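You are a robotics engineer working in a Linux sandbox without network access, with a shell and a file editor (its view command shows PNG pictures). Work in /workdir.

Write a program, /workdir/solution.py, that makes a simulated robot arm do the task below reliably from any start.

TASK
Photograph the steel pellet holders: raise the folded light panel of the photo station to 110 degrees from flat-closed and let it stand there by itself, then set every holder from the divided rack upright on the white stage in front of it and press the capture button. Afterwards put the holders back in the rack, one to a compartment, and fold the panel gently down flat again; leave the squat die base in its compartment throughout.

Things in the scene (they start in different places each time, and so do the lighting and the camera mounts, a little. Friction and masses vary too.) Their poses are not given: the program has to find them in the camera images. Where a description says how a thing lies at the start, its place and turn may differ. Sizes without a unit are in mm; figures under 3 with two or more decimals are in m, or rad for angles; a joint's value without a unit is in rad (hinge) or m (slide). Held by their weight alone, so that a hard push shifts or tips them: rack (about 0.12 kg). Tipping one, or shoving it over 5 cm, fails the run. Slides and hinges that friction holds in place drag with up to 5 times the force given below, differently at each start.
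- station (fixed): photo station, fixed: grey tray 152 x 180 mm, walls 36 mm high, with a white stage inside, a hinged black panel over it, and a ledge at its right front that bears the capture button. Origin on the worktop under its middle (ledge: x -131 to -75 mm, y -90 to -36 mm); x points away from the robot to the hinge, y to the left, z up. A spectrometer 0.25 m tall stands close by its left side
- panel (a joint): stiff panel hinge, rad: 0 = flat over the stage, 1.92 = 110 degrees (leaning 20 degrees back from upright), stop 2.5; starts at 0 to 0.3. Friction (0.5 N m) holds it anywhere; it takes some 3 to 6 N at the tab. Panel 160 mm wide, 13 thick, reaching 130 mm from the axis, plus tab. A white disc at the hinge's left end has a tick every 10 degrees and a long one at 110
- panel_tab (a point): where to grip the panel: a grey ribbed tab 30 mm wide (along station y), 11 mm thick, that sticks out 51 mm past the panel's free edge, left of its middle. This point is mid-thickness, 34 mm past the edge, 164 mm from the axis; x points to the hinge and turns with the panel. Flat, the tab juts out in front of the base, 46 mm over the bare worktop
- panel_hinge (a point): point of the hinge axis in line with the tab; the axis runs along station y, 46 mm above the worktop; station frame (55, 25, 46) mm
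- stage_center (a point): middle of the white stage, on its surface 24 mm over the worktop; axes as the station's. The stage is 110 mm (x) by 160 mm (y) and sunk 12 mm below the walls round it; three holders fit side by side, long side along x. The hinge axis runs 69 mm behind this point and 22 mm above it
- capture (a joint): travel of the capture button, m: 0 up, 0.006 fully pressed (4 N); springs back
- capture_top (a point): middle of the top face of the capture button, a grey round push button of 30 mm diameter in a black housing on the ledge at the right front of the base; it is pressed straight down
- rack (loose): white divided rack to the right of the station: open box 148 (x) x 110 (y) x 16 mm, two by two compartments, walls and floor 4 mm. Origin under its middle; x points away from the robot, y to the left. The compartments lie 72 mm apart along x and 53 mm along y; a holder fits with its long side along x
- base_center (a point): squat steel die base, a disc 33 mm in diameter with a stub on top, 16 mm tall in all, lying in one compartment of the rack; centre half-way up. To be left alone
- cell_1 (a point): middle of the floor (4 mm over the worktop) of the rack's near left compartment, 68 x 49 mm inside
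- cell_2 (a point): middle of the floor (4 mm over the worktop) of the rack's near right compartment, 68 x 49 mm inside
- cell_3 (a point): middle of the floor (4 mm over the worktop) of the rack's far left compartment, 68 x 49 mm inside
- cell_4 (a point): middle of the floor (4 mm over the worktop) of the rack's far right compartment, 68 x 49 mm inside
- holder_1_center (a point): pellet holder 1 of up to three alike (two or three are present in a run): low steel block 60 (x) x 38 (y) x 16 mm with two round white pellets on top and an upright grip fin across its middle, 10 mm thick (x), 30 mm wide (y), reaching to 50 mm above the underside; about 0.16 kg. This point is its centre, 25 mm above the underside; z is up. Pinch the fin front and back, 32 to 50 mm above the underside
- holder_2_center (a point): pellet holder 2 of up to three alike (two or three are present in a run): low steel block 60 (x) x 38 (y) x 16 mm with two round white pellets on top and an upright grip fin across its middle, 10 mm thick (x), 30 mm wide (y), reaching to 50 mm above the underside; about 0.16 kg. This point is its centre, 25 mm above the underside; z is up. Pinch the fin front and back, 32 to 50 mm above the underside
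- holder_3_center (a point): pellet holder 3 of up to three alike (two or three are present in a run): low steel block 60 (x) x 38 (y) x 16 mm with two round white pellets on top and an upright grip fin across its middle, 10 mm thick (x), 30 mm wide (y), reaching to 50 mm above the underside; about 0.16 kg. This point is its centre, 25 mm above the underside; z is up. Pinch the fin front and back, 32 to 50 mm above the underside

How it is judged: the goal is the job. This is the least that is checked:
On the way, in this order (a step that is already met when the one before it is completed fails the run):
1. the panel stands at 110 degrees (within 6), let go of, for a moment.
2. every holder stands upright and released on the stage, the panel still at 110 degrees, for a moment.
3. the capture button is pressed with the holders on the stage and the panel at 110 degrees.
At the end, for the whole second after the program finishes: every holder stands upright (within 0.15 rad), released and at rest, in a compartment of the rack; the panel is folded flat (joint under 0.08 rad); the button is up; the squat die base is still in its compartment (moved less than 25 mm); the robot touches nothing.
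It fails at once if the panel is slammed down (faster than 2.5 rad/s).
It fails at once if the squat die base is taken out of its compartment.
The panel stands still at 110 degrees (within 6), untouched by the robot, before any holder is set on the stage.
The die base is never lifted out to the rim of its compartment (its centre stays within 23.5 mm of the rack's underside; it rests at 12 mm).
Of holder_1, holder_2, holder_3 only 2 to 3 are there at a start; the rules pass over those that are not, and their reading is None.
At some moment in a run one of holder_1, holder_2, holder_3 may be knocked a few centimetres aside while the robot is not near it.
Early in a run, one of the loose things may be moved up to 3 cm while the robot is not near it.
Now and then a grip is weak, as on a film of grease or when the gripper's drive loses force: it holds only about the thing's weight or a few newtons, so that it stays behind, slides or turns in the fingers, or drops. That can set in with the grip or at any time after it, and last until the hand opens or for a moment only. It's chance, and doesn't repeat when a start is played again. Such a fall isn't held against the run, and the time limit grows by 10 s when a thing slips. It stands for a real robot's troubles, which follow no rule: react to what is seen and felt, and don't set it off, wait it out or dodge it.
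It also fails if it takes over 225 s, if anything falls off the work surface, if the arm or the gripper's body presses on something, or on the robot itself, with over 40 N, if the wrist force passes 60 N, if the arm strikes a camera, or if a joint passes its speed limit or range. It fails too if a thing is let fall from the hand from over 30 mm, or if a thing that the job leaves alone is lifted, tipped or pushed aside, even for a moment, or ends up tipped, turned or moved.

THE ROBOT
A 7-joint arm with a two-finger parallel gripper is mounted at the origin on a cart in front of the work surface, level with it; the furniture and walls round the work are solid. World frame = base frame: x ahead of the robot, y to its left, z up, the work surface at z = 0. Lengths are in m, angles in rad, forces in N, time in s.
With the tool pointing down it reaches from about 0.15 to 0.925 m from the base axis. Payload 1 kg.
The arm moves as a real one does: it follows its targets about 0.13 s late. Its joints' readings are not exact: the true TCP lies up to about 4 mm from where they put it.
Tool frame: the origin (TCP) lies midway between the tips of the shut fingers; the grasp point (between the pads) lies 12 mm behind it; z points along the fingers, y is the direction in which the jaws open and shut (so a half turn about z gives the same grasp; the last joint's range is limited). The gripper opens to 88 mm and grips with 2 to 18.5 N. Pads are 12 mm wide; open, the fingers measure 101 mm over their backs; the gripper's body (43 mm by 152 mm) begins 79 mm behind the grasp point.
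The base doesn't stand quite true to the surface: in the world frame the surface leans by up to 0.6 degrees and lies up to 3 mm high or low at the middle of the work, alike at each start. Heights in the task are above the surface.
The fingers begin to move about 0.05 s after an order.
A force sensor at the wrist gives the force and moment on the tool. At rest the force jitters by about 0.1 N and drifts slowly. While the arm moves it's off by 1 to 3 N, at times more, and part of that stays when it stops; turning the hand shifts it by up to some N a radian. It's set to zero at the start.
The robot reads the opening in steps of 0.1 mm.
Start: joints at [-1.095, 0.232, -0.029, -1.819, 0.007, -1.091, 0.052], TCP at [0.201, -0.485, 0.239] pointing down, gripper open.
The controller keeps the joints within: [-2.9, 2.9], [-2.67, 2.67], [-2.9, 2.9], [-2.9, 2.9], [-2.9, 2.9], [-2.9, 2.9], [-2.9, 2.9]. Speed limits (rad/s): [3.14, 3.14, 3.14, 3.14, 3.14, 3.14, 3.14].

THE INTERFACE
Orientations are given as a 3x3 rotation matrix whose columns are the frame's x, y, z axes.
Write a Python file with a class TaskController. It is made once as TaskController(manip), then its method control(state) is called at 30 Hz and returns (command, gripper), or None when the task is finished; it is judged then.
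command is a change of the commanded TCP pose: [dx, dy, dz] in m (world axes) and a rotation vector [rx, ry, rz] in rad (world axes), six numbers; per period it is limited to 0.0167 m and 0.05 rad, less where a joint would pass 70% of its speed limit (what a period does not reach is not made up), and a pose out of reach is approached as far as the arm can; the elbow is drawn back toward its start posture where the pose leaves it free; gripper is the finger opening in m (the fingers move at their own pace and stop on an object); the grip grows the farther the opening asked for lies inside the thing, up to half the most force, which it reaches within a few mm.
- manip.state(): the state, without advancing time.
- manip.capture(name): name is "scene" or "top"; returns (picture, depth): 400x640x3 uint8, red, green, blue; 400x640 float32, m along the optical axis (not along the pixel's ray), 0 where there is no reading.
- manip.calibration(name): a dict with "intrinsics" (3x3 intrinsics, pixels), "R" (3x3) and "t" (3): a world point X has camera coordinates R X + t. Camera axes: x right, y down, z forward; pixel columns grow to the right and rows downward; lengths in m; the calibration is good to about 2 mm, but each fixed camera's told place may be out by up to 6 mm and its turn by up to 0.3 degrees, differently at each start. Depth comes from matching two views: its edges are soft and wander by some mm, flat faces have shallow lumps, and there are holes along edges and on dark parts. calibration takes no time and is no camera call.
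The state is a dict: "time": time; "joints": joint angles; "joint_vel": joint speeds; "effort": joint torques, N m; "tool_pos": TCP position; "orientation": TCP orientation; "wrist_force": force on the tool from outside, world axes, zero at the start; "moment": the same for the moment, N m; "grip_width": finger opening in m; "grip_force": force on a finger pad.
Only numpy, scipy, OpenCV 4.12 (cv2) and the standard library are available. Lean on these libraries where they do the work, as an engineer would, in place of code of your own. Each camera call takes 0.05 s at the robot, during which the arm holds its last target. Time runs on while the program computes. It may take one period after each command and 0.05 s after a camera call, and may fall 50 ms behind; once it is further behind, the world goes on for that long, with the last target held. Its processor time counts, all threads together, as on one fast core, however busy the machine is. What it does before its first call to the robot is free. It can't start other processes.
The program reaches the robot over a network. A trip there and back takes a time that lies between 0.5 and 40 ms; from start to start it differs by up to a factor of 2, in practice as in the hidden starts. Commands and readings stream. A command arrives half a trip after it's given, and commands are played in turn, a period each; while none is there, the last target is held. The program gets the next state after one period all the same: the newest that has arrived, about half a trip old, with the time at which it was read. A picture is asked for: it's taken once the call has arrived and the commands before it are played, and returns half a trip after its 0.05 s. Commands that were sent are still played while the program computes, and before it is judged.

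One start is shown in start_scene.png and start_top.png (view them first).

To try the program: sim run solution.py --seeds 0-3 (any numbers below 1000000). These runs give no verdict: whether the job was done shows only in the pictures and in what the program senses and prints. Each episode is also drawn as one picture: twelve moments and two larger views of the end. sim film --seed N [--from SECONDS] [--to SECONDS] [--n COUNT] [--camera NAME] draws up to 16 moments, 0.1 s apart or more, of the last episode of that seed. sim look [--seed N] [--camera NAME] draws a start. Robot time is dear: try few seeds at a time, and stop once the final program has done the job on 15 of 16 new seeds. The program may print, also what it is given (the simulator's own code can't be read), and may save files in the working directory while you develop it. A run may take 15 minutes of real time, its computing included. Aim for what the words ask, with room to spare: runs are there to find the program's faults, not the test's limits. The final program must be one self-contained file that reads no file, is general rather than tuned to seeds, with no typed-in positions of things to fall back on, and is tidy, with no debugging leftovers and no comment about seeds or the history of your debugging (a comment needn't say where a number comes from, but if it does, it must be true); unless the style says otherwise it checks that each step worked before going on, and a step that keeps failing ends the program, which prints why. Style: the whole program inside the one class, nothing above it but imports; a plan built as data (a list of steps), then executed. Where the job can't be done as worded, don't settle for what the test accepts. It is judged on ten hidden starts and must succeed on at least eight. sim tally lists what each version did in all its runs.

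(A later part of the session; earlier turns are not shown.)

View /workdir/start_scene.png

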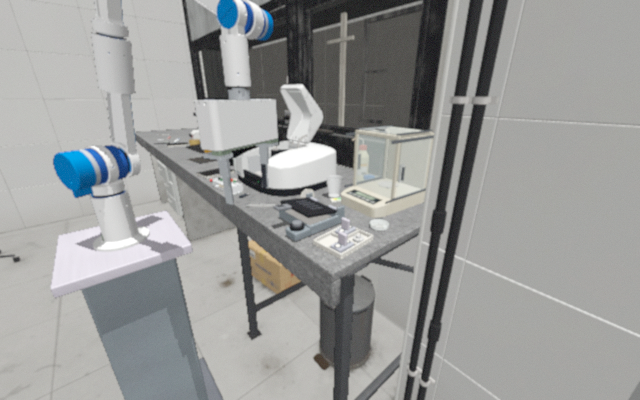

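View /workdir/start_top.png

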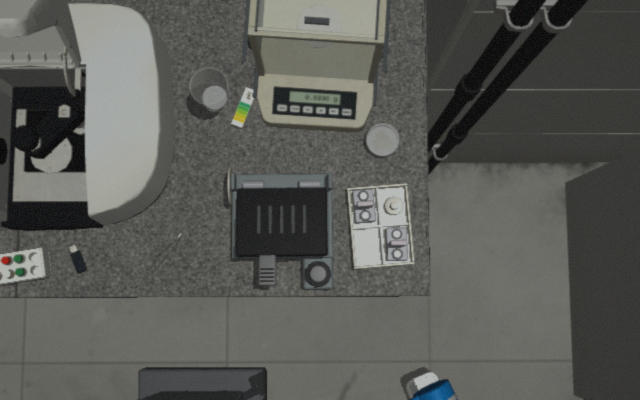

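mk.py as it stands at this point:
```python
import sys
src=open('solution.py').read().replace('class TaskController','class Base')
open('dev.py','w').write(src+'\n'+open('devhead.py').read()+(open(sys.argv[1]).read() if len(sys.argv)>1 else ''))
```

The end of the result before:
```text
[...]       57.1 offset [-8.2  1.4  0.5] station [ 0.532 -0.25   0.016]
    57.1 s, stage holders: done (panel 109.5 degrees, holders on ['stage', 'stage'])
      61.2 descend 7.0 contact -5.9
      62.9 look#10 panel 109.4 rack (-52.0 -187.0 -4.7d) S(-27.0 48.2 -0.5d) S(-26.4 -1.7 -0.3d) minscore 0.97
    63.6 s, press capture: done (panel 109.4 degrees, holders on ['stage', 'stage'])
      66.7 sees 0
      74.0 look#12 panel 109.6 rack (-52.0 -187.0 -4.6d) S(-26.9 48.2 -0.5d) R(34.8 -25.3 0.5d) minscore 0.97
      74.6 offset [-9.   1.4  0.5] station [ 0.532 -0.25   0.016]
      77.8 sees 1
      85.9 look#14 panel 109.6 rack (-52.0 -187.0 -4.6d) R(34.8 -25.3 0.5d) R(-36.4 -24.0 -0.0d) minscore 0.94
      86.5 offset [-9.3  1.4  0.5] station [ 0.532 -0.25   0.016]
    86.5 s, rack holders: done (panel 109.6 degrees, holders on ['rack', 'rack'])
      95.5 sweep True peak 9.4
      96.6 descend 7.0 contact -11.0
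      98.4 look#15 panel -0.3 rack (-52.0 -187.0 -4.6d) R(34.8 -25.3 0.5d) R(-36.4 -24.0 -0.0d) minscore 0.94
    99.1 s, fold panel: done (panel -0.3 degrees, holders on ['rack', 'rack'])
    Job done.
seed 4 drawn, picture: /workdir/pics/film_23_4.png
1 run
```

```bash
cd /workdir; cp log.py mis.py; cat >> mis.py <<'E'
    def _plan(s):
        return super()._plan()[:4]+[dict(name='t',action=s.tt,done=lambda:hasattr(s,'fin'),tries=1,keep=[])]
    def tt(s):
        yield from s._transfer(s.holders[0],s._pose_in(s.station,(.0085,.02)),.024)
        yield from s._transfer([h for h in s.holders if h['support']=='stage'][0],s._pose_in(s.rack,s.home_cells[0]) if s._is_free(s._pose_in(s.rack,s.home_cells[0]),s.holders,0) else s._pose_in(s.rack,s.home_cells[1]),.004)
        s.fin=1
E
python3 mk.py mis.py; sim run dev.py --seeds 4 | tail -12; sed -n 1,420p solution.py
```

```text
      22.4 descend 3.0 contact -4.5
      22.4 offset [-7.2  1.3  0.5] station [ 0.532 -0.25   0.017]
      24.4 look#4 panel 109.5 rack (-51.6 -187.0 -4.6d) R(-37.1 -26.9 1.2d) R(35.2 -25.2 3.1d) minscore 0.94
    25.1 s, feel stage: done (panel 109.5 degrees, holders on ['rack', 'rack'])
      35.7 look#6 panel 109.4 rack (-51.8 -187.0 -4.7d) S(7.2 17.1 -0.3d) R(35.3 -25.1 3.1d) minscore 0.96
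      36.3 offset [-8.1  1.3  0.5] station [ 0.532 -0.25   0.017]
      46.9 look#8 panel 109.5 rack (-51.8 -187.0 -4.7d) R(-37.3 -24.1 0.1d) R(35.3 -25.1 3.1d) minscore 0.96
      47.6 offset [-9.   1.4  0.5] station [ 0.532 -0.25   0.017]
    47.6 s, t: done (panel 109.5 degrees, holders on ['rack', 'rack'])
    Job done.
seed 4 drawn, picture: /workdir/pics/film_24_4.png
1 run
import itertools

import cv2
import numpy as np
from scipy import ndimage, optimize
from scipy.spatial.transform import Rotation


class TaskController:
    """Photographs the pellet holders: raise the panel, stage the holders, press capture, tidy up.

    Positions are kept in the world frame as the top camera sees it, with heights over the worktop;
    `offset` takes the arm's own TCP reading into that frame. A pose is (x, y, yaw).
    Motions are generators that yield one command per period. A RuntimeError ends one try of a step.
    """

    PERIOD = 1 / 30
    DEADLINE = 215.0
    PIXEL = 0.002                                  # cell size of the coarse image search

    # Station frame.
    HINGE = np.array([0.055, 0.025, 0.046])
    BUTTON = np.array([-0.103, -0.063, 0.052])
    STAGE = np.array([-0.014, 0.0, 0.024])
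    STAGE_SIZE = np.array([0.110, 0.160])
    WALL_TOP = 0.036
    RIGHT_WALL = -0.090
    STAGE_SLOTS = [(-0.026, 0.051), (-0.026, 0.0), (-0.026, -0.051)]
    LOOKOUT = np.array([-0.26, -0.13, 0.14])       # where the hand is out of the camera's way
    GATE = np.array([-0.012, -0.118])              # holders pass the right wall no nearer the hinge than this
    PANEL_OPEN = np.radians(110)
    PANEL_HALF_THICKNESS = 0.0065

    # Rack frame.
    CELLS = [(0.036, -0.0265), (-0.036, -0.0265), (0.036, 0.0265), (-0.036, 0.0265)]
    CELL_SIZE = np.array([0.068, 0.049])
    RACK_SIZE = np.array([0.148, 0.110])
    RACK_FLOOR = 0.004
    RACK_TOP = 0.016

    # Holder frame.
    HOLDER_SIZE = np.array([0.060, 0.038])
    FIN_SIZE = np.array([0.010, 0.030])
    BLOCK_TOP = 0.016
    FIN_TOP = 0.050
    PELLET_TOP = 0.017
    PELLET_SPACING = 0.036
    PINCH = 0.028                                  # height of the fingertips when gripping the fin

    JAWS_OPEN = 0.032
    PAD_DEPTH = 0.012                              # from the fingertips back to the grasp point
    MAX_ROLL = 0.55                                # the most the hand tilts for a holder that lies askew
    TRAVEL_HEIGHT = 0.105                          # the empty fingers clear every fin at this height
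    CARRY_CLEARANCE = 0.022                        # enough for a holder that has slid down the pads
    FORCE_LIMIT = 40.0

    def __init__(self, manip):
        self.manip = manip
        calibration = manip.calibration("top")
        self.K, self.R, self.t = (np.array(calibration[key], float) for key in ("intrinsics", "R", "t"))
        self.eye = -self.R.T @ self.t
        rows, columns = np.mgrid[:400, :640]
        self.rays = np.stack([columns, rows, np.ones_like(rows)], -1) @ np.linalg.inv(self.K).T @ self.R
        footprint = (self.eye - self.rays * self.eye[2] / self.rays[..., 2:]).reshape(-1, 3)[:, :2]
        axes = [np.arange(low, high, self.PIXEL) for low, high in zip(footprint.min(0), footprint.max(0))]
        self.grid = np.stack(np.meshgrid(*axes, indexing="ij"), -1)

        self.gray = self.cloud = None              # the newest picture
        self.background = None                     # heights seen with the panel up, less the holders
        self.station = self.rack = self.panel = None
        self.holders = []                          # each a dict: pose, height of the underside, roll, support
        self.home_cells = []
        self.state = self.position = self.orientation = None
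        self.grip = self.JAWS_OPEN
        self.offset = np.zeros(3)
        self.surveyed = self.hand_located = self.pressed = False
        self.script = self._execute(self._plan())

    def control(self, state):
        self.state = state
        return next(self.script, None)

    # ------------------------------------------------------------------ plan

    def _plan(self):
        """A step's action is repeated until `done` holds; the earlier steps in `keep` must stay done."""
        return [
            dict(name="survey", action=self._survey, done=lambda: self.surveyed, tries=3, keep=[]),
            dict(name="locate hand", action=self._locate_hand, done=lambda: self.hand_located, tries=3, keep=[]),
            dict(name="raise panel", action=self._raise_panel, done=self._panel_is_open, tries=5, keep=[]),
            dict(name="feel stage", action=self._feel_stage, done=lambda: self.background is not None, tries=3, keep=[]),
            dict(name="stage holders", action=self._stage_one, done=self._all_staged, tries=9, keep=["raise panel"]),
            dict(name="press capture", action=self._press_capture, done=lambda: self.pressed, tries=3,
                 keep=["raise panel", "stage holders"]),
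            dict(name="rack holders", action=self._rack_one, done=self._all_racked, tries=9, keep=[]),
            dict(name="fold panel", action=self._fold_panel, done=self._panel_is_flat, tries=3, keep=["rack holders"]),
        ]

    def _execute(self, plan):
        self._resync()
        steps = {step["name"]: step for step in plan}
        for goal in plan:
            needed = [steps[name] for name in goal["keep"]] + [goal]
            while step := next((step for step in needed if not step["done"]()), None):
                if step["tries"] == 0:
                    print(f"Giving up at '{step['name']}': {step.get('trouble', 'its result is not seen')}.")
                    return
                if self.state["time"] > self.DEADLINE:
                    print(f"Giving up at '{step['name']}': out of time.")
                    return
                step["tries"] -= 1
                if not (yield from self._attempt(step, step["action"])):
                    yield from self._attempt(step, self._recover)
            print(f"{self.state['time']:.1f} s, {goal['name']}: done (panel {np.degrees(self.panel):.1f} degrees, "
                  f"holders on {[holder['support'] for holder in self.holders]})")
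        print("Job done.")

    def _attempt(self, step, action):
        try:
            yield from action()
        except RuntimeError as trouble:
            step["trouble"] = str(trouble)
            print(f"{self.state['time']:.1f} s, {step['name']}: {trouble}")
            return False
        return True

    def _recover(self):
        if self._holding():
            yield from self._set_down(0.0, anywhere=True)
        if self.hand_located:
            yield from self._look()

    # ------------------------------------------------------------------ checks

    def _panel_is_open(self):
        return abs(self.panel - self.PANEL_OPEN) < np.radians(3)

    def _panel_is_flat(self):
        return self.panel < 0.05

    def _is_inside(self, pose, frame, centre, size):
        """Whether a holder's footprint lies within a rectangle of the given frame."""
        corners = [(x, y, 0) for x, y in self.HOLDER_SIZE / 2 * list(itertools.product((-1, 1), repeat=2))]
        local = self._to_local(frame, self._to_world(pose, corners))[:, :2]
        return bool(np.all(np.abs(local - centre) < size / 2 + 0.0025))

    def _cell_of(self, pose):
        return next((cell for cell in self.CELLS if self._is_inside(pose, self.rack, cell, self.CELL_SIZE)), None)

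    def _all_staged(self):
        return sum(holder["support"] == "stage" for holder in self.holders) == len(self.home_cells)

    def _all_racked(self):
        return sum(holder["support"] == "rack" for holder in self.holders) == len(self.home_cells)

    # ------------------------------------------------------------------ steps

    def _survey(self):
        """Find the station and the rack, and note which compartments the holders come from."""
        yield from self._wait(0.1)
        self._snap()
        self.station = self._locate("station", self._closed_station_outline(0.15))
        self._observe()
        self.station = self._refine(self._closed_station_outline(self.panel), self.station)
        self.home_cells = [cell for cell in self.CELLS if self._fin_height(self._pose_in(self.rack, cell)) > 0.033]
        self._require(len(self.home_cells) in (2, 3), "the rack does not show two or three holders")
        self.surveyed = True

    def _locate_hand(self):
        """Show the fingertips against the black panel to learn the offset between camera and arm."""
        self.grip = self.JAWS_OPEN
        yield from self._move(self._to_world(self.station, [-0.010, 0.055, 0.125]), self._hook_orientation())
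        yield from self._wait(0.5)
        self._snap()
        outline = self._finger_outline()
        guesses = [np.array([*(self._tcp()[:2] + shift), 0.0])
                   for shift in itertools.product(np.arange(-0.018, 0.0181, 0.0015), repeat=2)]
        seen = self._refine(outline, max(guesses, key=lambda pose: self._edge_score(outline, pose)))
        self._require(self._edge_score(outline, seen) > 0.5, "the fingers are not seen over the panel")
        self._shift_frame([*(seen[:2] - self._tcp()[:2]), 0.0])
        self.hand_located = True

    def _raise_panel(self):
        self.grip = 0.0
        if self.panel < 0.95:
            yield from self._hook_panel(1.15)
        side = np.sign(self.PANEL_OPEN - self.panel)
        yield from self._push_panel(self.PANEL_OPEN)
        yield from self._move(self.position - side * 0.012 * self._turn(self.station[2])[:, 0])
        if side < 0:
            yield from self._rise(self.HINGE[2] + 0.2)
        yield from self._look()

    def _feel_stage(self):
        """Fit the station to the uncovered stage, and touch it to learn the arm's error in height."""
        self.station = self._refine(self._open_station_outline(), self.station)
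        self.grip = 0.0
        spot = self._to_world(self.station, self.STAGE + [-0.02, -0.03, 0])
        yield from self._move([*spot[:2], self.TRAVEL_HEIGHT], self._pinch_orientation(self.station[2]))
        touched = yield from self._descend(spot[2] + 0.004, spot[2] - 0.010, force=3.0)
        self._require(touched is not None and touched < spot[2] + 0.008, "the stage is not at the expected height")
        self._shift_frame([0.0, 0.0, spot[2] - touched])
        yield from self._look()
        in_rack = self._covers(self.rack, self.RACK_SIZE + 0.01)
        self.background = np.where(in_rack, np.fmin(self.cloud[..., 2], self.RACK_TOP), self.cloud[..., 2])

    def _stage_one(self):
        slots = [self._pose_in(self.station, slot) for slot in self.STAGE_SLOTS]
        yield from self._transfer(*self._choose_move("stage", slots, leftmost_first=True), self.STAGE[2])

    def _rack_one(self):
        if self._panel_is_open() and any(abs(holder["roll"]) > self.MAX_ROLL for holder in self.holders):
            yield from self._stage_one()           # the stage has room to stand a fallen holder up
            return
        slots = [self._pose_in(self.rack, cell) for cell in self.home_cells]
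        yield from self._transfer(*self._choose_move("rack", slots, leftmost_first=False), self.RACK_FLOOR)

    def _press_capture(self):
        self.grip = 0.0
        top = self._to_world(self.station, self.BUTTON)
        yield from self._move([*top[:2], self.TRAVEL_HEIGHT], self._pinch_orientation(self.station[2]))
        bottom = yield from self._descend(top[2], top[2] - 0.014, force=7.0, dwell=0.5)
        self._require(bottom is not None and bottom < top[2] - 0.003, "the button did not go down to its stop")
        yield from self._look()
        self._require(self._panel_is_open() and self._all_staged(), "the scene changed while the button was pressed")
        self.pressed = True

    def _fold_panel(self):
        self.grip = 0.0
        yield from self._push_panel(0.0, stop_short=0.06)
        flat = self.HINGE[2] + self.PANEL_HALF_THICKNESS
        yield from self._descend(flat + 0.01, flat - 0.012, force=7.0)
        yield from self._look()

    # ------------------------------------------------------------------ panel
    # The hinge can drag harder than a friction grip holds, so the shut fingers bear on the tab's faces.

    def _hook_panel(self, goal):
        """Reach under the tab from the right with the hand aslant and lift it part of the way."""
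        def arc(angle):
            radius, above = 0.161 - 0.012 * np.sin(angle), -0.013 - 0.018 * np.cos(angle)
            return self._to_world(self.station, self._panel_point(angle, radius, self.HINGE[1], above))

        start = max(self.panel - 0.02, 0.0)
        aslant = self._hook_orientation()
        under = arc(start) - 0.009 * self._turn(self.station[2])[:, 1]
        beside = under - 0.045 * aslant[:, 2]
        yield from self._move([*beside[:2], max(beside[2] + 0.03, 0.135)], aslant)
        yield from self._move(beside, speed=0.15, force=12.0)
        yield from self._move(under, speed=0.08, force=12.0)
        yield from self._move(arc(start), speed=0.04)
        lifted = yield from self._sweep(arc, start, goal, finish_speed=0.3)
        yield from self._move(self.position - 0.06 * self._turn(self.station[2])[:, 0], force=np.inf)
        self._require(lifted, "the panel does not lift")
        self.panel = goal

    def _push_panel(self, goal, stop_short=0.0):
        """Swing the panel with the upright hand: from in front of the tab to open, from behind to close."""
        opening = goal > self.panel

        def arc(angle):
            closing_gap = 0.0055 + 0.006 * np.sin(angle) + 0.016 * max(-np.cos(angle), 0.0)
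            point = self._panel_point(angle, 0.165, self.HINGE[1], -0.011 if opening else closing_gap)
            return self._to_world(self.station, point)

        start = self.panel - 0.25 if opening else self.panel + 0.09
        upright = self._tool(self.station[2])
        if not opening:
            over = max(arc(start)[2] + 0.045, self.TRAVEL_HEIGHT)
            yield from self._move([*self.position[:2], over])
            yield from self._move([*arc(start)[:2], over], upright)
        yield from self._move(arc(start), upright, speed=0.2 if opening else 0.06)
        swung = yield from self._sweep(arc, start, goal + stop_short, finish_speed=0.08)
        self._require(swung, "the panel does not swing")

    def _sweep(self, arc, angle, goal, finish_speed):
        """Follow an arc about the hinge until the hand itself, which yields under load, is at the goal."""
        side, speed = np.sign(goal - angle), 0.0
        while side * (angle - goal) < 0.2 and np.linalg.norm(self.state["wrist_force"]) < self.FORCE_LIMIT:
            tangent = (arc(angle + 0.01) - arc(angle)) / 0.01
            reached = angle + (self._tcp() - arc(angle)) @ tangent / (tangent @ tangent)
            remaining = side * (goal - reached)
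            if remaining < 0.15 * speed:
                yield from self._wait(0.15)
                return True
            speed = min(np.clip(2.0 * remaining, finish_speed, 0.5), speed + 0.04)
            angle += side * speed * self.PERIOD
            yield from self._send(arc(angle))
        yield from self._move(arc(angle - side * 0.2), force=np.inf)
        return False

    # ------------------------------------------------------------------ holders

    def _choose_move(self, support, slots, leftmost_first):
        """The next holder and a free slot for it, in an order that avoids carrying over other holders."""
        order = sorted(self.holders, key=lambda holder: holder["pose"][1], reverse=leftmost_first)
        order.sort(key=lambda holder: (holder["support"] == support, holder["support"] is not None, not holder["roll"]))
        self._require(any(holder["support"] != support for holder in order), "a holder is missing or cannot be gripped")
        # A holder that is already there is moved only if it is off its slot and so blocks the others.
        for holder, slot in itertools.product(order, slots):
            on_a_slot = any(np.linalg.norm(holder["pose"][:2] - place[:2]) < 0.006 for place in slots)
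            others = [other for other in self.holders if other is not holder]
            if not (on_a_slot and holder["support"] == support) and self._is_free(slot, others, margin=0.004):
                return holder, slot
        raise RuntimeError(f"no free place on the {support}")

    def _transfer(self, holder, slot, floor):
        """Move one holder; if the way or the place turns out to be blocked, take it back where it was."""
        # One that lies on its side is gripped with the hand rolled one way and released with it rolled
        # the other, standing on a long edge from which it settles upright in the slot.
        pick_roll = np.clip(holder["roll"], -self.MAX_ROLL, self.MAX_ROLL)
        release_roll = np.clip(pick_roll - holder["roll"], -self.MAX_ROLL, self.MAX_ROLL)
        remaining_roll = holder["roll"] - pick_roll + release_roll
        aside = self.PAD_DEPTH * np.sin(release_roll) - (self.PINCH + self.PAD_DEPTH) * np.sin(remaining_roll)
        route = self._route(holder["pose"], self._pose_in(slot, (0.0, aside)))
        height = self._carry_height(holder, route) + self.PINCH
        yield from self._straddle(holder, pick_roll)
        self._check_still_free(slot, holder)
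        yield from self._jaws(0.0)
        self._require(self._holding(), "the fin is not between the fingers")
        try:
            yield from self._carry(route[1:], height, release_roll)
            yield from self._set_down(floor)
        except RuntimeError:
            if self._holding():
                yield from self._carry(self._route([*self.position[:2], slot[2]], holder["pose"])[1:], height, pick_roll)
                yield from self._set_down(holder["height"], anywhere=True)
            raise
        yield from self._look()
        if holder["support"]:
            self._learn_from_placement(slot)

    def _learn_from_placement(self, slot):
        """The jaws centre the fin, so a small miss along the holder's length is the hand's own error."""
        for holder in self.holders:
            miss = self._to_local(slot, [*holder["pose"][:2], 0])
            if holder["support"] and np.linalg.norm(miss) < 0.004:
                self._shift_frame(0.7 * miss[0] * self._turn(slot[2])[:, 0])

    def _route(self, start, goal):
        """Poses from start to goal, by way of the gate if the straight line would pass near the hinge."""
        ends = self._to_local(self.station, [[*start[:2], 0], [*goal[:2], 0]])
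        x, y, _ = ends[ends[:, 1].argsort()].T
        if y[0] < self.RIGHT_WALL < y[1] and np.interp(self.GATE[1], y, x) > self.GATE[0]:
            return [start, self._pose_in(self.station, self.GATE), goal]
        return [start, goal]

    def _carry_height(self, holder, route):
        """Height of the underside that clears the station's walls, the button and any fin on the way."""
        obstacles = [(other["pose"], self.FIN_SIZE, other["height"] + self.FIN_TOP)
                     for other in self.holders if other is not holder]
        obstacles.append((self._pose_in(self.station, self.BUTTON), np.array([0.04, 0.04]), self.BUTTON[2]))
        path = np.vstack([np.linspace(start, end, 25) for start, end in zip(route, route[1:])])
        tops = [top for pose, size, top in obstacles
                if any(self._overlap(point, self.HOLDER_SIZE + 0.014, pose, size) for point in path)]
        return max(tops + [self.WALL_TOP, holder["height"]]) + self.CARRY_CLEARANCE

    def _check_still_free(self, slot, holder):
        """A last look at the destination, which is in view while the hand is at the holder."""
        self._snap(frames=2)
        self._level_cloud()
        others = [other for other in self._find_holders() if np.linalg.norm(other["pose"][:2] - holder["pose"][:2]) > 0.02]
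        self._require(self._is_free(slot, others, margin=0.002), "a holder has moved into the chosen place")

    def _is_free(self, slot, holders, margin):
        return not any(self._overlap(slot, self.HOLDER_SIZE + 2 * margin, holder["pose"], self.HOLDER_SIZE)
                       for holder in holders)

    def _straddle(self, holder, roll):
        """Bring the open fingers down on either side of the fin."""
        pose = holder["pose"]
        # At the back of the stage the hand leans away so that its body misses the raised panel.
        back = self._to_local(self.station, [*pose[:2], 0])[0] if holder["support"] == "stage" else 0.0
        lean = Rotation.from_rotvec(-np.clip(8 * back, 0, 0.1) * self._turn(self.station[2])[:, 1]).as_matrix()
        orientation = lean @ self._pinch_orientation(pose[2], roll)
        x, y, pinch = [*pose[:2], holder["height"] + self.PINCH + self.PAD_DEPTH] + self.PAD_DEPTH * orientation[:, 2]
        self.grip = self.JAWS_OPEN
        yield from self._move([x, y, self.TRAVEL_HEIGHT], orientation)
        touched = yield from self._descend(pinch - 0.008, pinch, force=5.0)
        self._require(touched is None or touched < pinch + 0.008, "the fingers met something above the holder")

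    def _carry(self, poses, height, roll):
        yield from self._move([*self.position[:2], height], speed=0.09, watch=self._check_hold)
        yield from self._wait(0.15)
        for pose in poses:
            yield from self._move([*pose[:2], height], self._pinch_orientation(pose[2], roll), speed=0.22, force=15.0,
                                  watch=self._check_hold)

    def _set_down(self, floor, anywhere=False):
        """Lower the holder until it bears, then let go. It may bear early if it has slid down the pads."""
        pinch = floor + self.PINCH
        touched = yield from self._descend(pinch, pinch - 0.007, force=3.5)
        self._require(anywhere or touched is None or touched < pinch + 0.025, "the place is taken")
        yield from self._jaws(self.JAWS_OPEN)

    def _holding(self):
        return self.grip == 0.0 and 0.006 < self.state["grip_width"] < 0.016

    def _check_hold(self):
        self._require(self._holding(), "the holder slipped out of the fingers")

    # ------------------------------------------------------------------ seeing

    def _look(self):
        """Take the hand out of the way and look at everything afresh."""
        yield from self._rise(self.TRAVEL_HEIGHT)
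        lookout = self._to_world(self.station, self.LOOKOUT)
        yield from self._move([*lookout[:2], max(lookout[2], self.position[2])], speed=0.35)
        yield from self._wait(0.2)
        self._snap()
        self._observe()
        yield from self._wait(0.1)
        self._resync()

    def _snap(self, frames=3):
        shots = [self.manip.capture("top") for _ in range(frames)]
        self.gray = np.mean([cv2.cvtColor(rgb, cv2.COLOR_RGB2GRAY) for rgb, _ in shots], 0, dtype=np.float32)
        depths = np.array([depth for _, depth in shots])
        count = (depths > 0).sum(0)
        depth = np.where(count > 0, depths.sum(0) / np.maximum(count, 1), np.nan)
```

```bash
cd /workdir; sed -i 's/self._shift_frame(0.7 \* miss/self._shift_frame(0.5 * miss/' solution.py; sim run solution.py --seeds 100-103 | tee f1.txt | grep -v -E "survey|locate hand: done|feel stage: done"; sim run solution.py --seeds 104-107 | tee f2.txt| grep -v -E "survey|locate hand: done|feel stage: done"
```

```text
seed 100: ran (111.7 s, 4.61 s of it while the program computed)
  peaks (forces smoothed over 0.04 s; joint_speed as a share of its limit): {'wrist_N': 14.71, 'joint_speed': 0.46}
  printed:
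    17.5 s, raise panel: done (panel 109.6 degrees, holders on ['rack', 'rack', 'rack'])
    58.5 s, stage holders: done (panel 110.8 degrees, holders on ['stage', 'stage', 'stage'])
    65.0 s, press capture: done (panel 110.6 degrees, holders on ['stage', 'stage', 'stage'])
    97.9 s, rack holders: done (panel 110.8 degrees, holders on ['rack', 'rack', 'rack'])
    110.4 s, fold panel: done (panel 0.1 degrees, holders on ['rack', 'rack', 'rack'])
    Job done.
seed 101: ran (92.17 s, 4.03 s of it while the program computed)
  peaks (forces smoothed over 0.04 s; joint_speed as a share of its limit): {'wrist_N': 16.3, 'joint_speed': 0.47}
  printed:
    18.4 s, raise panel: done (panel 109.9 degrees, holders on ['rack', 'rack'])
    48.7 s, stage holders: done (panel 110.1 degrees, holders on ['stage', 'stage'])
    55.2 s, press capture: done (panel 110.2 degrees, holders on ['stage', 'stage'])
    78.3 s, rack holders: done (panel 110.0 degrees, holders on ['rack', 'rack'])
    90.8 s, fold panel: done (panel -0.3 degrees, holders on ['rack', 'rack'])
    Job done.
seed 102: ran (90.29 s, 3.92 s of it while the program computed)
  peaks (forces smoothed over 0.04 s; joint_speed as a share of its limit): {'wrist_N': 17.01, 'joint_speed': 0.47}
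  printed:
    18.3 s, raise panel: done (panel 109.9 degrees, holders on ['rack', 'rack'])
    48.0 s, stage holders: done (panel 111.0 degrees, holders on ['stage', 'stage'])
    54.5 s, press capture: done (panel 110.9 degrees, holders on ['stage', 'stage'])
    76.4 s, rack holders: done (panel 110.9 degrees, holders on ['rack', 'rack'])
    89.0 s, fold panel: done (panel -0.1 degrees, holders on ['rack', 'rack'])
    Job done.
seed 103: ran (90.77 s, 3.7 s of it while the program computed)
  peaks (forces smoothed over 0.04 s; joint_speed as a share of its limit): {'wrist_N': 15.6, 'joint_speed': 0.47}
  printed:
    18.3 s, raise panel: done (panel 109.0 degrees, holders on ['rack', 'rack'])
    48.2 s, stage holders: done (panel 109.8 degrees, holders on ['stage', 'stage'])
    54.7 s, press capture: done (panel 109.4 degrees, holders on ['stage', 'stage'])
    77.0 s, rack holders: done (panel 109.5 degrees, holders on ['rack', 'rack'])
    89.5 s, fold panel: done (panel -0.6 degrees, holders on ['rack', 'rack'])
    Job done.
seed 100 drawn, picture: /workdir/pics/film_28_100.png
seed 101 drawn, picture: /workdir/pics/film_28_101.png
seed 102 drawn, picture: /workdir/pics/film_28_102.png
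seed 103 drawn, picture: /workdir/pics/film_28_103.png
4 run
seed 104: ran (91.17 s, 3.65 s of it while the program computed)
  peaks (forces smoothed over 0.04 s; joint_speed as a share of its limit): {'wrist_N': 15.39, 'joint_speed': 0.48}
  printed:
    17.2 s, raise panel: done (panel 109.3 degrees, holders on ['rack', 'rack'])
    48.0 s, stage holders: done (panel 109.5 degrees, holders on ['stage', 'stage'])
    54.4 s, press capture: done (panel 109.2 degrees, holders on ['stage', 'stage'])
    77.4 s, rack holders: done (panel 109.6 degrees, holders on ['rack', 'rack'])
    89.8 s, fold panel: done (panel -0.5 degrees, holders on ['rack', 'rack'])
    Job done.
seed 105: ran (110.84 s, 4.78 s of it while the program computed)
  peaks (forces smoothed over 0.04 s; joint_speed as a share of its limit): {'wrist_N': 15.37, 'joint_speed': 0.47}
  printed:
    17.4 s, raise panel: done (panel 109.6 degrees, holders on ['rack', 'rack', 'rack'])
    57.8 s, stage holders: done (panel 109.4 degrees, holders on ['stage', 'stage', 'stage'])
    64.3 s, press capture: done (panel 109.6 degrees, holders on ['stage', 'stage', 'stage'])
    97.1 s, rack holders: done (panel 109.6 degrees, holders on ['rack', 'rack', 'rack'])
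    109.5 s, fold panel: done (panel -0.0 degrees, holders on ['rack', 'rack', 'rack'])
    Job done.
seed 106: ran (90.92 s, 3.77 s of it while the program computed)
  peaks (forces smoothed over 0.04 s; joint_speed as a share of its limit): {'wrist_N': 14.75, 'joint_speed': 0.48}
  printed:
    17.6 s, raise panel: done (panel 109.7 degrees, holders on ['rack', 'rack'])
    47.8 s, stage holders: done (panel 110.1 degrees, holders on ['stage', 'stage'])
    54.3 s, press capture: done (panel 110.1 degrees, holders on ['stage', 'stage'])
    77.1 s, rack holders: done (panel 109.9 degrees, holders on ['rack', 'rack'])
    89.6 s, fold panel: done (panel -0.1 degrees, holders on ['rack', 'rack'])
    Job done.
seed 107: ran (91.07 s, 3.68 s of it while the program computed)
  peaks (forces smoothed over 0.04 s; joint_speed as a share of its limit): {'wrist_N': 15.28, 'joint_speed': 0.48}
  printed:
    17.5 s, raise panel: done (panel 109.6 degrees, holders on ['rack', 'rack'])
    47.6 s, stage holders: done (panel 110.1 degrees, holders on ['stage', 'stage'])
    54.1 s, press capture: done (panel 110.1 degrees, holders on ['stage', 'stage'])
    77.3 s, rack holders: done (panel 109.9 degrees, holders on ['rack', 'rack'])
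    89.8 s, fold panel: done (panel 0.1 degrees, holders on ['rack', 'rack'])
    Job done.
seed 104 drawn, picture: /workdir/pics/film_32_104.png
seed 105 drawn, picture: /workdir/pics/film_32_105.png
seed 106 drawn, picture: /workdir/pics/film_32_106.png
seed 107 drawn, picture: /workdir/pics/film_32_107.png
4 run
```

```bash
cd /workdir; sim run solution.py --seeds 108-111 | tee f3.txt | grep -v -E "survey|locate hand: done|feel stage: done"; sim run solution.py --seeds 112-115 | tee f4.txt| grep -v -E "survey|locate hand: done|feel stage: done"
python3 - <<'E'
import cv2,glob,numpy as np
t=[]
for s in range(100,116):
    im=cv2.imread(glob.glob(f'pics/film_*_{s}.png')[0]);c=cv2.resize(im[800:1010,140:440],None,fx=1.5,fy=1.5,interpolation=cv2.INTER_CUBIC)
    cv2.putText(c,str(s),(5,20),0,.7,(0,255,255),2);t.append(c)
cv2.imwrite('a.png',np.vstack([np.hstack(t[i:i+4]) for i in range(0,16,4)]))
E
```

View /workdir/a.png

```text
seed 108: ran (97.51 s, 4.26 s of it while the program computed)
  peaks (forces smoothed over 0.04 s; joint_speed as a share of its limit): {'wrist_N': 15.76, 'joint_speed': 0.47}
  printed:
    17.6 s, raise panel: done (panel 109.8 degrees, holders on ['rack', 'rack'])
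    47.5 s, stage holders: done (panel 110.3 degrees, holders on ['stage', 'stage'])
    54.0 s, press capture: done (panel 110.3 degrees, holders on ['stage', 'stage'])
    69.7 s, rack holders: the holder slipped out of the fingers
    83.6 s, rack holders: done (panel 110.4 degrees, holders on ['rack', 'rack'])
    96.2 s, fold panel: done (panel -0.1 degrees, holders on ['rack', 'rack'])
    Job done.
seed 109: ran (89.44 s, 3.8 s of it while the program computed)
  peaks (forces smoothed over 0.04 s; joint_speed as a share of its limit): {'wrist_N': 15.09, 'joint_speed': 0.48}
  printed:
    17.6 s, raise panel: done (panel 110.2 degrees, holders on ['rack', 'rack'])
    47.1 s, stage holders: done (panel 110.6 degrees, holders on ['stage', 'stage'])
    53.5 s, press capture: done (panel 110.5 degrees, holders on ['stage', 'stage'])
    75.6 s, rack holders: done (panel 110.7 degrees, holders on ['rack', 'rack'])
    88.1 s, fold panel: done (panel -0.4 degrees, holders on ['rack', 'rack'])
    Job done.
seed 110: ran (112.51 s, 4.64 s of it while the program computed)
  peaks (forces smoothed over 0.04 s; joint_speed as a share of its limit): {'wrist_N': 15.19, 'joint_speed': 0.48}
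  printed:
    17.8 s, raise panel: done (panel 109.2 degrees, holders on ['rack', 'rack', 'rack'])
    58.6 s, stage holders: done (panel 109.7 degrees, holders on ['stage', 'stage', 'stage'])
    65.1 s, press capture: done (panel 109.7 degrees, holders on ['stage', 'stage', 'stage'])
    98.5 s, rack holders: done (panel 109.5 degrees, holders on ['rack', 'rack', 'rack'])
    111.2 s, fold panel: done (panel 0.0 degrees, holders on ['rack', 'rack', 'rack'])
    Job done.
seed 111: ran (91.49 s, 3.75 s of it while the program computed)
  peaks (forces smoothed over 0.04 s; joint_speed as a share of its limit): {'wrist_N': 15.5, 'joint_speed': 0.47}
  printed:
    18.3 s, raise panel: done (panel 109.8 degrees, holders on ['rack', 'rack'])
    48.6 s, stage holders: done (panel 109.9 degrees, holders on ['stage', 'stage'])
    55.1 s, press capture: done (panel 110.3 degrees, holders on ['stage', 'stage'])
    77.7 s, rack holders: done (panel 109.8 degrees, holders on ['rack', 'rack'])
    90.2 s, fold panel: done (panel -0.4 degrees, holders on ['rack', 'rack'])
    Job done.
seed 108 drawn, picture: /workdir/pics/film_36_108.png
seed 109 drawn, picture: /workdir/pics/film_36_109.png
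seed 110 drawn, picture: /workdir/pics/film_36_110.png
seed 111 drawn, picture: /workdir/pics/film_36_111.png
4 run
seed 112: ran (89.8 s, 3.8 s of it while the program computed)
  peaks (forces smoothed over 0.04 s; joint_speed as a share of its limit): {'wrist_N': 14.05, 'joint_speed': 0.48}
  printed:
    17.4 s, raise panel: done (panel 109.6 degrees, holders on ['rack', 'rack'])
    47.5 s, stage holders: done (panel 110.1 degrees, holders on ['stage', 'stage'])
    54.0 s, press capture: done (panel 109.7 degrees, holders on ['stage', 'stage'])
    76.1 s, rack holders: done (panel 109.7 degrees, holders on ['rack', 'rack'])
    88.5 s, fold panel: done (panel 0.1 degrees, holders on ['rack', 'rack'])
    Job done.
seed 113: ran (91.03 s, 3.96 s of it while the program computed)
  peaks (forces smoothed over 0.04 s; joint_speed as a share of its limit): {'wrist_N': 14.48, 'joint_speed': 0.48}
  printed:
    18.0 s, raise panel: done (panel 109.6 degrees, holders on ['rack', 'rack'])
    48.2 s, stage holders: done (panel 109.6 degrees, holders on ['stage', 'stage'])
    54.7 s, press capture: done (panel 109.6 degrees, holders on ['stage', 'stage'])
    77.2 s, rack holders: done (panel 110.1 degrees, holders on ['rack', 'rack'])
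    89.7 s, fold panel: done (panel -0.3 degrees, holders on ['rack', 'rack'])
    Job done.
seed 114: ran (96.06 s, 4.17 s of it while the program computed)
  peaks (forces smoothed over 0.04 s; joint_speed as a share of its limit): {'wrist_N': 15.05, 'joint_speed': 0.47}
  printed:
    17.5 s, raise panel: done (panel 109.2 degrees, holders on ['rack', 'rack'])
    47.0 s, stage holders: done (panel 109.6 degrees, holders on ['stage', 'stage'])
    53.5 s, press capture: done (panel 109.5 degrees, holders on ['stage', 'stage'])
    68.5 s, rack holders: the holder slipped out of the fingers
    82.3 s, rack holders: done (panel 109.5 degrees, holders on ['rack', 'rack'])
    94.7 s, fold panel: done (panel -0.2 degrees, holders on ['rack', 'rack'])
    Job done.
seed 115: ran (92.1 s, 3.79 s of it while the program computed)
  peaks (forces smoothed over 0.04 s; joint_speed as a share of its limit): {'wrist_N': 15.28, 'joint_speed': 0.47}
  printed:
    18.3 s, raise panel: done (panel 109.8 degrees, holders on ['rack', 'rack'])
    48.7 s, stage holders: done (panel 110.4 degrees, holders on ['stage', 'stage'])
    55.2 s, press capture: done (panel 110.2 degrees, holders on ['stage', 'stage'])
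    78.2 s, rack holders: done (panel 110.4 degrees, holders on ['rack', 'rack'])
    90.8 s, fold panel: done (panel -0.2 degrees, holders on ['rack', 'rack'])
    Job done.
seed 112 drawn, picture: /workdir/pics/film_40_112.png
seed 113 drawn, picture: /workdir/pics/film_40_113.png
seed 114 drawn, picture: /workdir/pics/film_40_114.png
seed 115 drawn, picture: /workdir/pics/film_40_115.png
4 run
```

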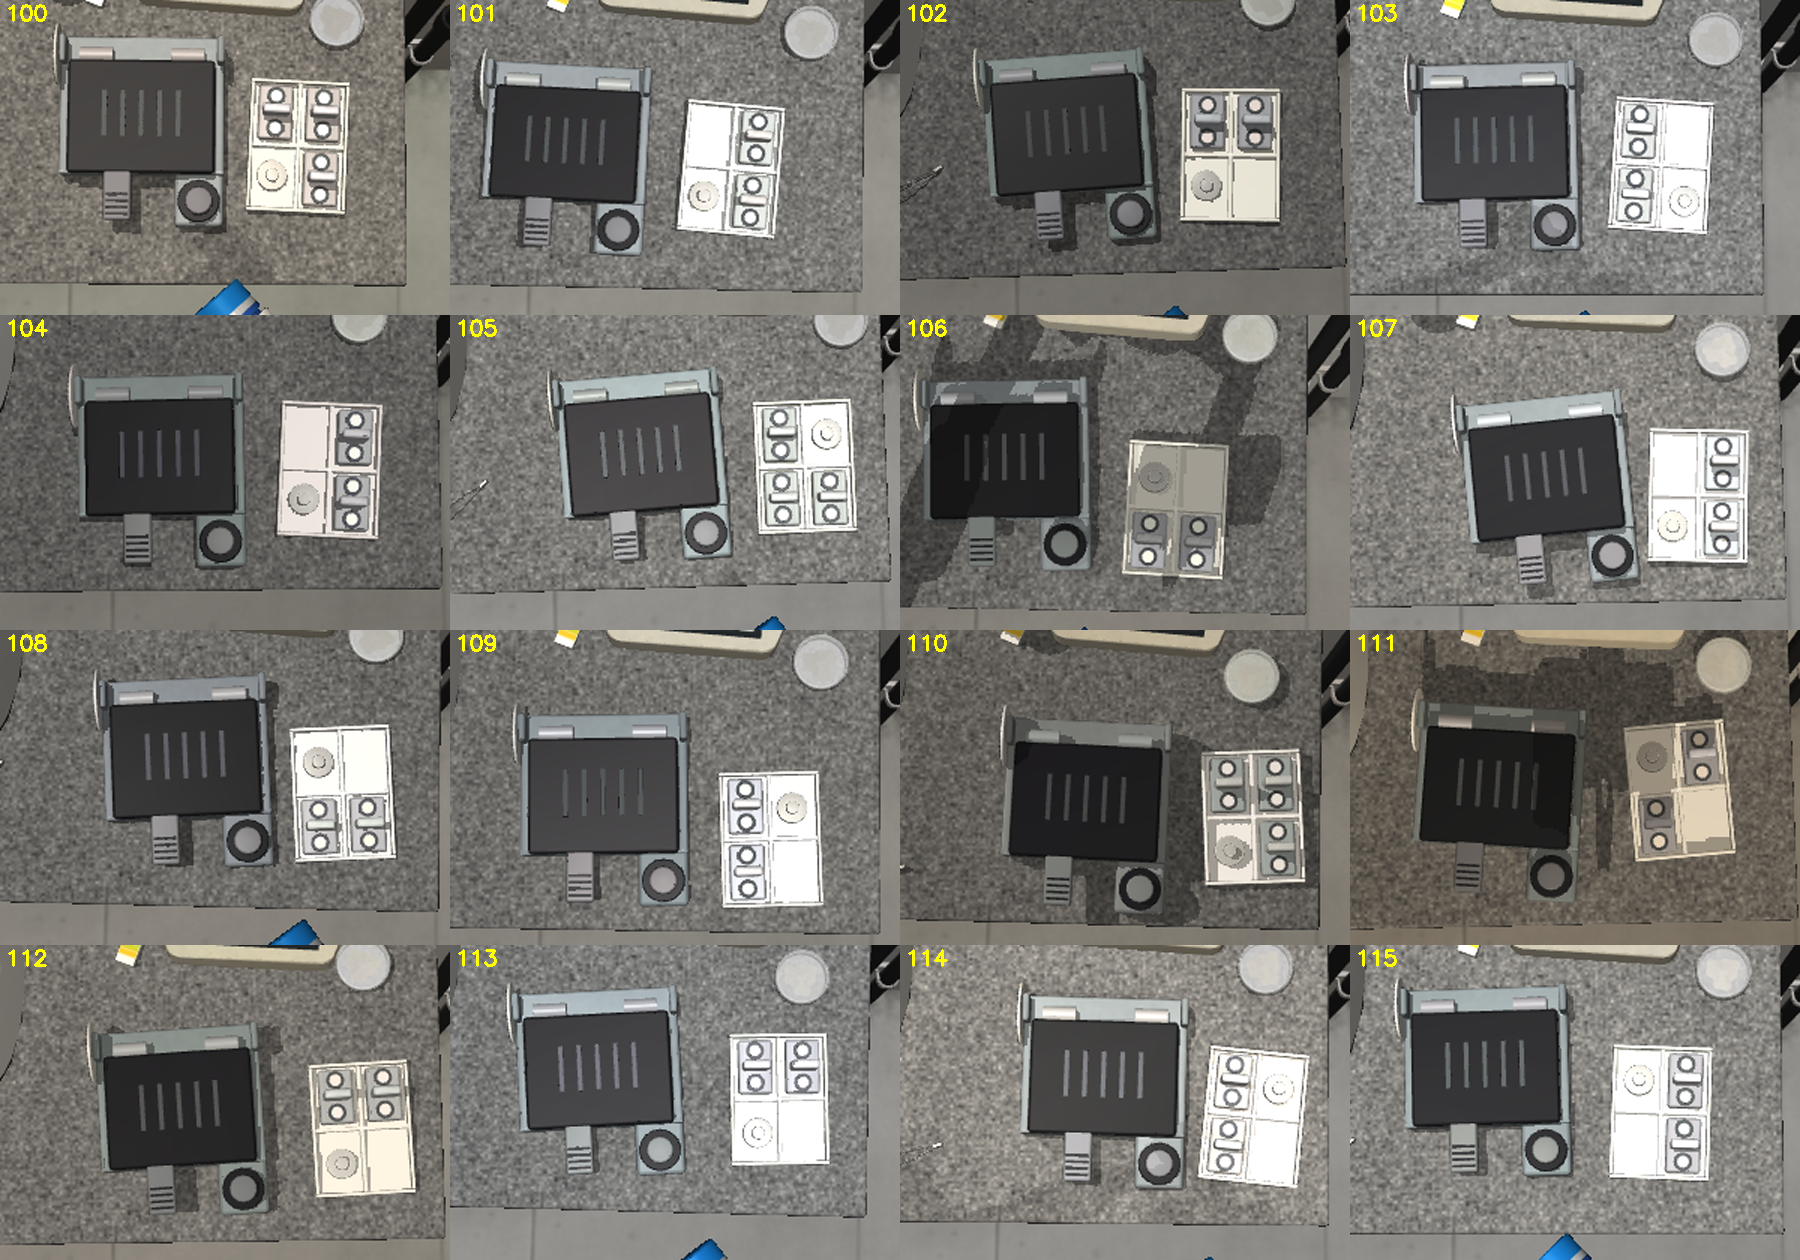

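```bash
cd /workdir; sim tally | tail -25; grep -n -i -E "seed|debug|open\(|pickle" solution.py | grep -v is_open; wc -l solution.py; rm -rf data __pycache__ dev.py devhead.py e1.py log.py mis.py mk.py probe.py t?.py v.py v2.py a.png b.png f?.txt; ls
```

```text
version 1, probe.py: 6 runs, on seeds 0-5; peak wrist force 0 N, highest fall 0 mm, largest shift of a thing to be left alone 0 mm
version 2, dev.py: 1 runs, on seeds 0; peak wrist force 9 N, highest fall 0 mm, largest shift of a thing to be left alone 0 mm
version 3, dev.py: 1 runs, on seeds 0; peak wrist force 19 N, highest fall 0 mm, largest shift of a thing to be left alone 3 mm
version 4, dev.py: 2 runs, on seeds 1-2; peak wrist force 0 N, highest fall 0 mm, largest shift of a thing to be left alone 0 mm
version 5, dev.py: 2 runs, on seeds 1-2; peak wrist force 18 N, highest fall 0 mm, largest shift of a thing to be left alone 4 mm
version 6, dev.py: 4 runs, on seeds 1,3-5; peak wrist force 16 N, highest fall 1 mm, largest shift of a thing to be left alone 9 mm
version 7, dev.py: 2 runs, on seeds 1,5; peak wrist force 16 N, highest fall 4 mm, largest shift of a thing to be left alone 1 mm
version 8, dev.py: 2 runs, on seeds 1,5; peak wrist force 16 N, highest fall 4 mm, largest shift of a thing to be left alone 3 mm
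version 9, dev.py: 2 runs, on seeds 3,5; peak wrist force 18 N, highest fall 25 mm, largest shift of a thing to be left alone 7 mm
version 10, dev.py: 1 runs, on seeds 4; peak wrist force 14 N, highest fall 0 mm, largest shift of a thing to be left alone 0 mm
version 11, dev.py: 1 runs, on seeds 4; peak wrist force 12 N, highest fall 0 mm, largest shift of a thing to be left alone 0 mm
version 12, solution.py as it stands: 16 runs, on seeds 100-115; peak wrist force 17 N, highest fall 0 mm, largest shift of a thing to be left alone 9 mm
766 solution.py
pics
solution.py
start_scene.png
start_top.png
```

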